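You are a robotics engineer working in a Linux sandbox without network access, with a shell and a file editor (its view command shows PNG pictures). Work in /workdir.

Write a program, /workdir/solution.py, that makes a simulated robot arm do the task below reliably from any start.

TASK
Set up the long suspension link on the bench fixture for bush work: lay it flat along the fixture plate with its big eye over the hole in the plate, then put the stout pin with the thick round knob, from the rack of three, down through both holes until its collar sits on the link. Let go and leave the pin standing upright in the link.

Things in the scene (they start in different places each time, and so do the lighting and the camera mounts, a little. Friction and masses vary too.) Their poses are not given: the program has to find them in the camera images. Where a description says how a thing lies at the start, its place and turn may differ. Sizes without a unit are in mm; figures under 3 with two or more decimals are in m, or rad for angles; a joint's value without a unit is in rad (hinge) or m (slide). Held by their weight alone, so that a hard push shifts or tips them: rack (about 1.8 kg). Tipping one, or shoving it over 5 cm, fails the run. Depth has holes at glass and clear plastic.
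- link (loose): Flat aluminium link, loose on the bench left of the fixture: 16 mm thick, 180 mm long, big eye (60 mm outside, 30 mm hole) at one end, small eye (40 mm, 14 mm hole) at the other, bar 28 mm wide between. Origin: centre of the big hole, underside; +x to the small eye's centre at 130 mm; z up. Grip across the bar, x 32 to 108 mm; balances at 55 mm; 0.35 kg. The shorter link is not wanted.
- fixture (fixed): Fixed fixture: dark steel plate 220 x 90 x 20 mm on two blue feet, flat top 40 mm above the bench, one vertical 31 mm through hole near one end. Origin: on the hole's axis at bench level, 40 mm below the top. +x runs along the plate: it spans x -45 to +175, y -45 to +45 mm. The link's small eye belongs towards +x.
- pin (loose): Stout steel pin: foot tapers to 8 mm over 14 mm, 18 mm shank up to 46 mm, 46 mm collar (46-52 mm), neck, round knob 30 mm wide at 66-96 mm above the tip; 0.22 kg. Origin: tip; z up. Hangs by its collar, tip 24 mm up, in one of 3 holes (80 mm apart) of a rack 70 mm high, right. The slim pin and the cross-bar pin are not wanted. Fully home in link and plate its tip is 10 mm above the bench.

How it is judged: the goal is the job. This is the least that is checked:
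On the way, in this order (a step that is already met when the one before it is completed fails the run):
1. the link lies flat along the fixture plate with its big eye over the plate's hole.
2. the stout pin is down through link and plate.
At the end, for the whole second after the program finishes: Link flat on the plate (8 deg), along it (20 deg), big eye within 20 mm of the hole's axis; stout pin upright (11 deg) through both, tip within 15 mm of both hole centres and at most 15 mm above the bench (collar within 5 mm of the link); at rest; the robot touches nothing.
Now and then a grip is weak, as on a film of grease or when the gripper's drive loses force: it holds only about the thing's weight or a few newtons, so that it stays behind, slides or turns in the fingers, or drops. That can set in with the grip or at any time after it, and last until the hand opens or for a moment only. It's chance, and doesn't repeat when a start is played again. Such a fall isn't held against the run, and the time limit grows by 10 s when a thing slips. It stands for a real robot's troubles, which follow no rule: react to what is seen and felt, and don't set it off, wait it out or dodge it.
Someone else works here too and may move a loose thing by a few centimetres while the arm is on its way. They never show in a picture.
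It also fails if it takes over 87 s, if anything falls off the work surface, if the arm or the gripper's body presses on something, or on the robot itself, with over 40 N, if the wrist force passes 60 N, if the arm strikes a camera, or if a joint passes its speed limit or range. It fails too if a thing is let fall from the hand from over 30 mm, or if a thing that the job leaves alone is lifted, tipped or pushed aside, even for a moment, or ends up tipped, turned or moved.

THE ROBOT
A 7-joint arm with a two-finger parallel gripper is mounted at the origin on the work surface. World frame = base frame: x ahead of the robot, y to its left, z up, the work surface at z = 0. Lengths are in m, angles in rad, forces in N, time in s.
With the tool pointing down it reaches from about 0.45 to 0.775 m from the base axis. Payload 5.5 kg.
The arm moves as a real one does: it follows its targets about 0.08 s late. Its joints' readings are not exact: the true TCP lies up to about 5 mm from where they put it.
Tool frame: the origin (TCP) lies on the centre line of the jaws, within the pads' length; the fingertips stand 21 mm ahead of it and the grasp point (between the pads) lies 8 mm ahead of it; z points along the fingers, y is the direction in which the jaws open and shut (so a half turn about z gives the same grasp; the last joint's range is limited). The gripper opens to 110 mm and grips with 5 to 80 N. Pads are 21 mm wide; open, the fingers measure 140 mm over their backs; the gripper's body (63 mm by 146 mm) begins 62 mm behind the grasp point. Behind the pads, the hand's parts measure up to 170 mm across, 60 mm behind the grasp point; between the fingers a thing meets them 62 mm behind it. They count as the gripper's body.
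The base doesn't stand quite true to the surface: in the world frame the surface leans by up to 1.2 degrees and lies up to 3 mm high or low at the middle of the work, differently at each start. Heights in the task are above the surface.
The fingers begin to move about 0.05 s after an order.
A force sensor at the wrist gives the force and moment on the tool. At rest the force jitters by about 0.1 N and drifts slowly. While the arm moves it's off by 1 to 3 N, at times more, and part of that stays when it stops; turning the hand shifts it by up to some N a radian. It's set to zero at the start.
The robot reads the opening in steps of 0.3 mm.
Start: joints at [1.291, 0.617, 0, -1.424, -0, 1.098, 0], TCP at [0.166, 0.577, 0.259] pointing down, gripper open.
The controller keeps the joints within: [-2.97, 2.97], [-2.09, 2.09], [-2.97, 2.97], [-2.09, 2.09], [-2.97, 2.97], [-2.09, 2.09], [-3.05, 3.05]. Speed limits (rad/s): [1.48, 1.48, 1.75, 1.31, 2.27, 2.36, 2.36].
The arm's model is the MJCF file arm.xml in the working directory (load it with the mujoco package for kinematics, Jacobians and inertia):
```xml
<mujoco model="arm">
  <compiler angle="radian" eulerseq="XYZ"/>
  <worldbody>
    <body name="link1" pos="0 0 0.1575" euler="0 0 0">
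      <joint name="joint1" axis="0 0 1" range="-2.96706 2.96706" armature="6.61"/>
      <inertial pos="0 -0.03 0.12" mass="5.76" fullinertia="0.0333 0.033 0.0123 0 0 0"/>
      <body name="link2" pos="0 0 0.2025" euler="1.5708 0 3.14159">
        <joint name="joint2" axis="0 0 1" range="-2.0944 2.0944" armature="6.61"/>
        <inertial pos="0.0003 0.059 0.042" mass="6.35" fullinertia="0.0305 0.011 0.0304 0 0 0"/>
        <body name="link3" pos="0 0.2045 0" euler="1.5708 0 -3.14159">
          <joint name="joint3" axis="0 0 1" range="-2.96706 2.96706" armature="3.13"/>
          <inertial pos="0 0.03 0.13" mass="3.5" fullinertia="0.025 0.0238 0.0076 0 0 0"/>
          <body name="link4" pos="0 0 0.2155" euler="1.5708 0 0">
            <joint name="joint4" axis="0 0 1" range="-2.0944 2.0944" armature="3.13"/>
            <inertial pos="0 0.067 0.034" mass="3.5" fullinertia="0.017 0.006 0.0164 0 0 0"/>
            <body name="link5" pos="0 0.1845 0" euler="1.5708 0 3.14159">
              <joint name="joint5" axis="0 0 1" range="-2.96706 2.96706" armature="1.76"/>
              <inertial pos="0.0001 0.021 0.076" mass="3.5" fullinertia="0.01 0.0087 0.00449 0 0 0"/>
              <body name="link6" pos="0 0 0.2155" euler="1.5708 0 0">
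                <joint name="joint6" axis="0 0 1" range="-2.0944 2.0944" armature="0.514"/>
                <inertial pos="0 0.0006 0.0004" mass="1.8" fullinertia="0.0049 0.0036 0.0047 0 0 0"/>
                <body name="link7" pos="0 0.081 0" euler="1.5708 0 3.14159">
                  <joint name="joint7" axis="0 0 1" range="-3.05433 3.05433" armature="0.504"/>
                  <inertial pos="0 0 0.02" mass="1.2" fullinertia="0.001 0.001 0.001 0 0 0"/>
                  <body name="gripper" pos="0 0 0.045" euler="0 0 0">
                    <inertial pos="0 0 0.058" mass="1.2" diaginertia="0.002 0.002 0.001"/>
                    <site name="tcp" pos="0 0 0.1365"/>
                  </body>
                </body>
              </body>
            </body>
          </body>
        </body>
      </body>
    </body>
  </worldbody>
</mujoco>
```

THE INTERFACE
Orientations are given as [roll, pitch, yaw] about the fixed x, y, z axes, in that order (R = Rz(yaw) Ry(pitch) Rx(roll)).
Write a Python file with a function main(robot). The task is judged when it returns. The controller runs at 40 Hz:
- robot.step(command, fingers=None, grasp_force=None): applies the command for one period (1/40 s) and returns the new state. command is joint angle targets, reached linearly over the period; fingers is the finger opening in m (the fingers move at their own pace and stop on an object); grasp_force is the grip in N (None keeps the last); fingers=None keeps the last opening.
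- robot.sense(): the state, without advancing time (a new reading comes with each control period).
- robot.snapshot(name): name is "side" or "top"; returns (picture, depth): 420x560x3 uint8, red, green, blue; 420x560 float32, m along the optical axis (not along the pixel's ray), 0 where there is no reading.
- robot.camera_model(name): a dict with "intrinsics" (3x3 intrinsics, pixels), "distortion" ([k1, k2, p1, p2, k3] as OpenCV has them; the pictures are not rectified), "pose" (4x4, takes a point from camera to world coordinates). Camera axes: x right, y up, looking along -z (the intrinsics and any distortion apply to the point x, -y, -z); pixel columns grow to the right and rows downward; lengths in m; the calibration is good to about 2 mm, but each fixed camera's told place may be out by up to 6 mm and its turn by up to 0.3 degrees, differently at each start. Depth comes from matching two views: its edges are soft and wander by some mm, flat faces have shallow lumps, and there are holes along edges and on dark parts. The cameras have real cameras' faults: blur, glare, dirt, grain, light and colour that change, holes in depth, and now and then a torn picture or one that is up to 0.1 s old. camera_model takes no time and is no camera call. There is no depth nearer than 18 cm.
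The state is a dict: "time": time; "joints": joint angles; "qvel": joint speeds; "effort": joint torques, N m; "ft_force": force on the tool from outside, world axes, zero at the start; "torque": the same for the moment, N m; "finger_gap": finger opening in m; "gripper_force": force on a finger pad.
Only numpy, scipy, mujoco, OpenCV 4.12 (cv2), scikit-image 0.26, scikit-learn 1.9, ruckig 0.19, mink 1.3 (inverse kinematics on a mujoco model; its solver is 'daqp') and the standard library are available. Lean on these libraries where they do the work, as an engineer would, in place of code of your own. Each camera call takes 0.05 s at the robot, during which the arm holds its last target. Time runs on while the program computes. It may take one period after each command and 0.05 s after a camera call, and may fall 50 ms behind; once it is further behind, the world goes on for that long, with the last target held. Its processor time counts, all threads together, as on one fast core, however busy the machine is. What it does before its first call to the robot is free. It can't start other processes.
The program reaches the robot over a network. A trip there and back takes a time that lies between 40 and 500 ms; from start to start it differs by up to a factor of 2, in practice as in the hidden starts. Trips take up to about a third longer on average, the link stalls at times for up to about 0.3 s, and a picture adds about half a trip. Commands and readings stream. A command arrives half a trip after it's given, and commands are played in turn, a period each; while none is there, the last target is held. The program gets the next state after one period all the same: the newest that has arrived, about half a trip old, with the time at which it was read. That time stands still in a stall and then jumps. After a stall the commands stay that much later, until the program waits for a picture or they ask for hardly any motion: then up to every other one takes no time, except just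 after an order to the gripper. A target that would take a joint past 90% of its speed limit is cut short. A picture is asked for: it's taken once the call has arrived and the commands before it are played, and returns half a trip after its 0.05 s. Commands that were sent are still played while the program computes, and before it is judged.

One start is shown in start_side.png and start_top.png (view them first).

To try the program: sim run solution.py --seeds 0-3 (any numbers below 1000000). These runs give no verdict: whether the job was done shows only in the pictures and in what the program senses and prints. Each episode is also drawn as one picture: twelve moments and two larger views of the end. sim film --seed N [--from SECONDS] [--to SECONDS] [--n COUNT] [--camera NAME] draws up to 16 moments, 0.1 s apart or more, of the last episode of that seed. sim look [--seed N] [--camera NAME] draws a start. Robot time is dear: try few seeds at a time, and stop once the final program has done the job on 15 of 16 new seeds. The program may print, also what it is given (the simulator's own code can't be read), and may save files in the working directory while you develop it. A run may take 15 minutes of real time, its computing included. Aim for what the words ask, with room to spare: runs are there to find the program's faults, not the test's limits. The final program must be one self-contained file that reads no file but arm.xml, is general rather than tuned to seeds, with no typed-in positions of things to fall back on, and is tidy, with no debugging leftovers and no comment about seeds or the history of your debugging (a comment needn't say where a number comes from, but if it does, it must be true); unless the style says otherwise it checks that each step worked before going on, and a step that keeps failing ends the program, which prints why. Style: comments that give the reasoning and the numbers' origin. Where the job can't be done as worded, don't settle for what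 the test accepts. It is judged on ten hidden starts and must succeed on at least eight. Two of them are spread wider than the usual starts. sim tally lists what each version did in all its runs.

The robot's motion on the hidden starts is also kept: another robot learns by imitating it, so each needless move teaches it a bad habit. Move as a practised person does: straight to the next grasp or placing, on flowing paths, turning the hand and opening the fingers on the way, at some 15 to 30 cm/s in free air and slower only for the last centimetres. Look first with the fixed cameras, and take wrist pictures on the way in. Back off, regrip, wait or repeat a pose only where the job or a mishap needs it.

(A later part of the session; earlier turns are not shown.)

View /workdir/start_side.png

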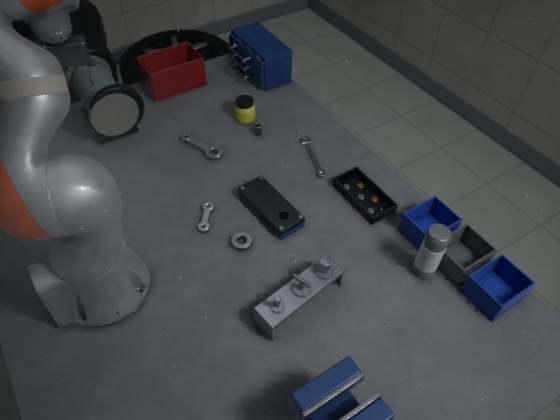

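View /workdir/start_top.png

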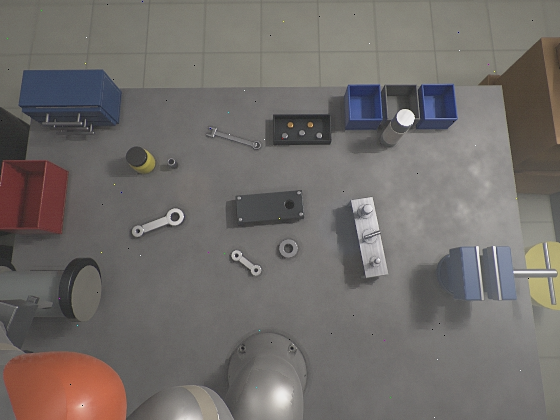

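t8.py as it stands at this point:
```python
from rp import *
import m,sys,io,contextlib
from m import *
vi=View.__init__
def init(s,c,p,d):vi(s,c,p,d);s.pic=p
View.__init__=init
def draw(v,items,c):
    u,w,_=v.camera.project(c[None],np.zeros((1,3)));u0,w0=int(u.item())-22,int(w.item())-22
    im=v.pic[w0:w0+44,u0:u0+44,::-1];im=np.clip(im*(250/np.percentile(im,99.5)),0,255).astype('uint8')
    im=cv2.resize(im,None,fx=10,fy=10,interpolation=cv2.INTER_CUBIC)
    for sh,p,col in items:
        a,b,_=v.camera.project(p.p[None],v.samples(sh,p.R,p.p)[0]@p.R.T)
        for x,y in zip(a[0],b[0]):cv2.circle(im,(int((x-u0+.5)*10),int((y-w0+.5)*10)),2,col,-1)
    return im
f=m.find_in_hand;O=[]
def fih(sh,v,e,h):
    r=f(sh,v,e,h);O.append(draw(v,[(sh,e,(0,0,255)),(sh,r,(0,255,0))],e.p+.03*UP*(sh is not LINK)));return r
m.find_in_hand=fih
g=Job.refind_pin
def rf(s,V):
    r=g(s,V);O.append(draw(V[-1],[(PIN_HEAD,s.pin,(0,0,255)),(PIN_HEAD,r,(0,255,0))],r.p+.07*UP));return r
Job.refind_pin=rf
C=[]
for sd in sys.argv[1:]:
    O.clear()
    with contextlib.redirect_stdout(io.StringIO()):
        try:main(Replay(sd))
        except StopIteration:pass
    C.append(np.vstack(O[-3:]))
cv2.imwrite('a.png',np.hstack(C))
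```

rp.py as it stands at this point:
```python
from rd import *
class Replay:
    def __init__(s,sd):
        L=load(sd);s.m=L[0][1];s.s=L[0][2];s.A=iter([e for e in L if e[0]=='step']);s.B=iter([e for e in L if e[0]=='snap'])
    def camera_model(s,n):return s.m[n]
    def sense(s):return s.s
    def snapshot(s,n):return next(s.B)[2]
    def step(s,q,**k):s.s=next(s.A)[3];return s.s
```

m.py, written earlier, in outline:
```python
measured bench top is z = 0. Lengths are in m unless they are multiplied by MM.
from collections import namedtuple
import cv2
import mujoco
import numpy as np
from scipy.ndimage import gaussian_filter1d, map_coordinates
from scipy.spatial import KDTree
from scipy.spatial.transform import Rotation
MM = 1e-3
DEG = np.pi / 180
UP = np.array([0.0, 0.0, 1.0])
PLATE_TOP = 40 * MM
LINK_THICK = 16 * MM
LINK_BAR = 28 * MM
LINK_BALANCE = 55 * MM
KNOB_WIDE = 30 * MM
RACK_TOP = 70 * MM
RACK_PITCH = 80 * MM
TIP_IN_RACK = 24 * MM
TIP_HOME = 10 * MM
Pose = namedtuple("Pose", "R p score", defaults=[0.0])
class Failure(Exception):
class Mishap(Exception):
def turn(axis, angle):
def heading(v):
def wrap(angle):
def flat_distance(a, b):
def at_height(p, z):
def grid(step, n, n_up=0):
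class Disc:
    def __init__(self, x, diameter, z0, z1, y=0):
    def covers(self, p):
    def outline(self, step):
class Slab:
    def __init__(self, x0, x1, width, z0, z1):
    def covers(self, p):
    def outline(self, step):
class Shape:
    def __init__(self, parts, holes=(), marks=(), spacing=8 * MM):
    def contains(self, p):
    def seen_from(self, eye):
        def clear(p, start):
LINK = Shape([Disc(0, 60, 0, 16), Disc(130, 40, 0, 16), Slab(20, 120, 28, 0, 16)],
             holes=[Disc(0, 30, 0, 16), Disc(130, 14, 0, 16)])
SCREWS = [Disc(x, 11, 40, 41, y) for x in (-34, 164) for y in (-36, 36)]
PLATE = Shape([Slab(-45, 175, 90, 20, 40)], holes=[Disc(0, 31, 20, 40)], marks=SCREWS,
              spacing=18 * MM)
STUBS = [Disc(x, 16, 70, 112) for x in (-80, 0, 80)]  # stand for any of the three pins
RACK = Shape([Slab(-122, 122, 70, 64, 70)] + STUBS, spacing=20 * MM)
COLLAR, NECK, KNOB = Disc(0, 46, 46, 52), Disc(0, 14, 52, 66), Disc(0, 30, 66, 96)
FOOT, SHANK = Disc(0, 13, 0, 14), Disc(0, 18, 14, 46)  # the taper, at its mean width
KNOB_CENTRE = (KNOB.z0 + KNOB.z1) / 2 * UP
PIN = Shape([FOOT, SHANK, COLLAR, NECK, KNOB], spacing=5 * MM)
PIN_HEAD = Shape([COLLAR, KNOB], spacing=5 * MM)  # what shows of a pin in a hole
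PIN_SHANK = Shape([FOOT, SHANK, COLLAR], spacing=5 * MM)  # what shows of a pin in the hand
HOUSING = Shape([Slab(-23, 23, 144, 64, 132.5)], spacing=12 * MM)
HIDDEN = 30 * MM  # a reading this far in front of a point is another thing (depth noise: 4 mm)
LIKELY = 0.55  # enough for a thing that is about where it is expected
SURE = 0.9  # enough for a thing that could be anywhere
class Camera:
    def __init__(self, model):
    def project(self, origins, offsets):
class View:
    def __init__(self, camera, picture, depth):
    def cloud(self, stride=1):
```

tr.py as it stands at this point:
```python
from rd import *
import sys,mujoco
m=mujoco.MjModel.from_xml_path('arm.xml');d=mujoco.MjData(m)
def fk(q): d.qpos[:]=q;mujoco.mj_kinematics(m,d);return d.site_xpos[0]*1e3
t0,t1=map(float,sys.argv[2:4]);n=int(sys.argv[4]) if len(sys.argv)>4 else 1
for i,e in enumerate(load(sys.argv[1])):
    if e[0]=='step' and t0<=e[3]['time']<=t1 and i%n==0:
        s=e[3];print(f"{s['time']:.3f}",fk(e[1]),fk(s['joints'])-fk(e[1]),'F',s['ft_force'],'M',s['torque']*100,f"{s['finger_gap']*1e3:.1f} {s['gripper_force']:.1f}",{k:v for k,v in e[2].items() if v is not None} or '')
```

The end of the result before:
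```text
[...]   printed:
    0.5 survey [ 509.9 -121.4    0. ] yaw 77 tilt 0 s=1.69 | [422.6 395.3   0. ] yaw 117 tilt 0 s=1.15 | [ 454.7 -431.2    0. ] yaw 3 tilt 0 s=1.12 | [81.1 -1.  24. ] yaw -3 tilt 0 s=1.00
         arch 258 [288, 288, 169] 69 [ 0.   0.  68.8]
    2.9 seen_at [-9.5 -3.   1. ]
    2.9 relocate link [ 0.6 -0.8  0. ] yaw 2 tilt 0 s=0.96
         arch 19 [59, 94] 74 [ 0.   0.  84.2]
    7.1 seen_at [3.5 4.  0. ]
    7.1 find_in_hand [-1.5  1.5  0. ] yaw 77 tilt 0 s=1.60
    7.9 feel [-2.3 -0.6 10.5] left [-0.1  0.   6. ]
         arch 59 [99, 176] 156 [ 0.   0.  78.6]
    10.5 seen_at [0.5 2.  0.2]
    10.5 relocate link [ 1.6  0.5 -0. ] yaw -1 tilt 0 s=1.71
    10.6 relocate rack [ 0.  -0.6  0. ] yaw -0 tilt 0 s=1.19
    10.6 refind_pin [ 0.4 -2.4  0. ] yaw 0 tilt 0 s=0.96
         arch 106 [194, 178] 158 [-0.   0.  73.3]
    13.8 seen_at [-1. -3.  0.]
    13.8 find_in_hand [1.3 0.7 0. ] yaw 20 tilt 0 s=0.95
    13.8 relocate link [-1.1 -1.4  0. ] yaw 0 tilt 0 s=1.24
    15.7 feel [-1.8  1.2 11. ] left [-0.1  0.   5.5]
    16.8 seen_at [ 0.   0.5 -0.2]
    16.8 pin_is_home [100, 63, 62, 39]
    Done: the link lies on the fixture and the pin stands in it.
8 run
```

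```bash
cd /workdir; python t8.py 6 7 9 5; cat > t9.py <<'E'
from rp import *
import m,sys,io,contextlib,copy
from m import *
lk=Job.look;R=[];B={0:[],1:[]}
sv=Job.survey
def survey(s):
    sv(s);s.b0=s.arm.bench
Job.survey=survey
lv=Eyes.level
def level(s,V):
    r=lv(s,V)
    for i,v in enumerate(V):
        z=np.full(v.depth.shape,np.nan);z[v.depth>0]=v.cloud()[:,2];z[abs(z)>.02]=np.nan;B[i].append(z)
    return r
Eyes.level=level
def look(s,*a,**k):
    V=lk(s,*a,**k);v=V[-1];A=s.arm
    p0=s.b0.R.T@(A.bench.R@A.p+A.bench.p-s.b0.p)
    q=refine(HOUSING,[v],Pose(A.R@DOWN,A.p),axes='',free_height=True)
    R[-1].append(np.r_[(q.p-p0)*1e3,(q.p-p0)@v.camera.R*1e3,(A.p-p0)*1e3]);return V
Job.look=look
for sd in range(4,12):
    R.append([])
    with contextlib.redirect_stdout(io.StringIO()):main(Replay(sd))
R=np.array(R);print(R.mean(0));print((R-R.mean(1,keepdims=True)).std(0));print(R.mean(1))
print(R[2]);print(R[3]);print(R[5])
col=lambda z:cv2.applyColorMap(np.clip(128+np.nan_to_num(z)*1e3*16,0,255).astype('uint8'),cv2.COLORMAP_JET)
bl=lambda z:cv2.GaussianBlur(np.nan_to_num(z),(0,0),6)
cv2.imwrite('b.png',np.vstack([np.hstack([col(np.nanmedian(B[i],0)),col(bl(B[i][2])),col(bl(B[i][5]))]) for i in B]))
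E
python t9.py 2>/dev/null; python tr.py 7 15.8 16.7
```

View /workdir/a.png

View /workdir/b.png

```text
15.808 [617.6 -16.1 125.5] [-0.2 -0.2 11.6] F [ 0.5 -0.7 -2. ] M [-3.3  0.3 -0.7] 29.8 10.0 
15.833 [617.6 -16.1 124.2] [-0.2 -0.2 11.6] F [ 0.6 -0.7 -2.3] M [-3.7  1.   0.7] 29.8 10.0 
15.858 [617.6 -16.  123. ] [-0.2 -0.2 11.6] F [ 0.1 -0.3 -1.5] M [-4.2  0.8 -0.4] 29.8 10.0 
15.883 [617.7 -16.  121.7] [-0.2 -0.2 11.6] F [ 0.1 -0.3 -1.6] M [-4.3  1.  -0.1] 29.8 10.0 
15.908 [617.7 -16.  120.5] [-0.2 -0.2 11.6] F [ 0.3 -0.4 -1.7] M [-3.9  0.3 -0.1] 29.8 10.0 
15.933 [617.7 -16.  119.2] [-0.2 -0.2 11.6] F [-0.3 -0.5 -1.8] M [-4.9  1.  -0.4] 29.8 10.0 
15.958 [617.7 -16.  118. ] [-0.2 -0.2 11.6] F [-0.1 -1.2 -1.5] M [-4.6  0.1 -0.1] 29.8 10.0 
15.983 [617.7 -15.9 116.7] [-0.2 -0.2 11.6] F [-0.3 -0.7 -1.4] M [-4.9 -0.4 -0.4] 29.8 10.0 
16.008 [617.7 -15.9 115.5] [-0.2 -0.2 11.6] F [-0.6 -0.4 -1.6] M [-4.4  0.5 -0.1] 29.8 10.0 
16.033 [617.8 -15.9 114.2] [-0.2 -0.2 11.6] F [-0.3 -0.5 -1.1] M [-4.4 -0.2  0.5] 29.8 10.0 
16.058 [617.8 -15.9 113. ] [-0.2 -0.2 11.6] F [-0.3 -1.3 -1.6] M [-5.7  0.6  0.1] 29.8 10.0 
16.083 [617.8 -15.9 111.7] [-0.2 -0.2 11.6] F [-0.1 -1.1 -1.5] M [-5.2  0.1 -0.5] 29.8 10.0 
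16.108 [617.8 -15.8 110.5] [-0.2 -0.2 11.6] F [-0.2 -0.3 -1.7] M [-4.   0.5  0.7] 29.8 10.0 
16.133 [617.8 -15.8 109.2] [-0.2 -0.2 11.6] F [ 0.2 -0.5 -1.9] M [-4.1  0.7  0.1] 29.8 10.0 
16.158 [617.8 -15.8 108. ] [-0.2 -0.2 11.5] F [-0.3 -0.5 -1.2] M [-3.9 -0.1  0.3] 29.8 10.0 
16.183 [617.8 -15.8 106.8] [-0.2 -0.2 11.5] F [ 0.3 -0.6 -1.6] M [-4.1  0.3 -0.1] 29.8 10.0 
16.208 [617.9 -15.8 105.8] [-0.2 -0.2 11.3] F [ 0.3 -1.  -2.1] M [-4.2 -0.8  0.2] 29.8 10.0 
16.233 [617.9 -15.8 104.9] [-0.2 -0.2 10.9] F [ 0.2 -1.1 -2.4] M [-4.3  0.   0.1] 29.8 10.0 
16.258 [617.9 -15.8 104.3] [-0.2 -0.1 10.3] F [ 0.3 -0.3 -2.1] M [-4.2  0.6  0.2] 29.8 10.0 
16.283 [617.9 -15.7 103.8] [-0.2 -0.1  9.5] F [ 0.2 -0.5 -2.2] M [-4.5  0.2  0.2] 29.8 10.0 
16.308 [617.9 -15.7 103.5] [-0.2 -0.1  8.6] F [ 0.1 -0.7 -1.9] M [-4.6  0.5 -0.5] 29.8 10.0 
16.333 [617.9 -15.7 103.2] [-0.2 -0.1  7.6] F [-0.1 -1.1 -2.3] M [-4.  -0.1  0.6] 29.8 10.0 
16.358 [617.9 -15.7 102.9] [-0.1 -0.1  6.6] F [ 0.1 -0.8 -2.4] M [-5.4  0.8 -0.1] 29.8 10.0 
16.383 [617.9 -15.7 102.7] [-0.1 -0.1  5.7] F [ 0.3 -0.7 -1.9] M [-4.8  0.4 -0.2] 29.8 10.0 
16.408 [617.9 -15.7 102.4] [-0.1 -0.1  4.7] F [-4.5 -2.3 12.9] M [-14.2  58.4   2. ] 29.8 10.0 
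16.433 [617.8 -15.8 107.2] [ 0.1  0.  -0.8] F [-3.5 -0.1 19.8] M [14.5 78.7  0.5] 29.8 10.0 
16.458 [617.8 -15.8 107.2] [ 0.2  0.1 -1.5] F [-3.8  0.1 19.7] M [16.2 78.9  1.1] 29.8 10.0 {'fingers': 0.06, 'grasp_force': 40}
16.483 [617.8 -15.8 107.2] [ 0.3  0.1 -2.1] F [-3.5  0.3 19.9] M [20.1 79.5  1.1] 29.8 10.0 {'fingers': 0.06, 'grasp_force': 40}
16.508 [617.8 -15.8 107.2] [ 0.3  0.1 -2.6] F [-3.8  0.7 19.7] M [22.5 79.9  1.7] 29.8 10.0 {'fingers': 0.06, 'grasp_force': 40}
16.533 [617.8 -15.8 107.2] [ 0.3  0.1 -2.9] F [-3.6  0.7 19.6] M [23.4 79.6  1. ] 29.8 10.0 {'fingers': 0.06, 'grasp_force': 40}
16.558 [617.8 -15.8 107.2] [ 0.4  0.2 -3.3] F [-3.8  0.7 20. ] M [24.4 79.3  0.7] 29.8 10.0 {'fingers': 0.06, 'grasp_force': 40}
16.583 [617.8 -15.8 107.2] [ 0.4  0.2 -3.6] F [-4.   0.7 20. ] M [25.7 79.1  0.7] 29.8 10.0 {'fingers': 0.06, 'grasp_force': 40}
16.608 [617.8 -15.8 107.2] [ 0.3  0.2 -3.5] F [1.8 0.7 0.8] M [ 11.5 -14.4  -0.2] 29.5 40.0 {'fingers': 0.06, 'grasp_force': 40}
16.633 [617.8 -15.8 107.2] [ 0.1  0.1 -2.7] F [-0.5 -0.4 -3.3] M [-4.4  8.7 -0.1] 29.3 40.0 {'fingers': 0.06, 'grasp_force': 40}
16.658 [617.8 -15.8 107.2] [-0.   0.  -1.6] F [-0.1 -0.6  1.3] M [-5.   5.4  0.5] 30.9 0.0 {'fingers': 0.06, 'grasp_force': 40}
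16.683 [617.8 -15.8 107.2] [ 0.   0.  -0.8] F [ 0.7 -0.5  1.5] M [-5.2 -1.2  0.2] 36.2 0.0 {'fingers': 0.06, 'grasp_force': 40}
Traceback (most recent call last):
  File "/workdir/t8.py", line 29, in <module>
    C.append(np.vstack(O[-3:]))
             ~~~~~~~~~^^^^^^^^
ValueError: need at least one array to concatenate
```

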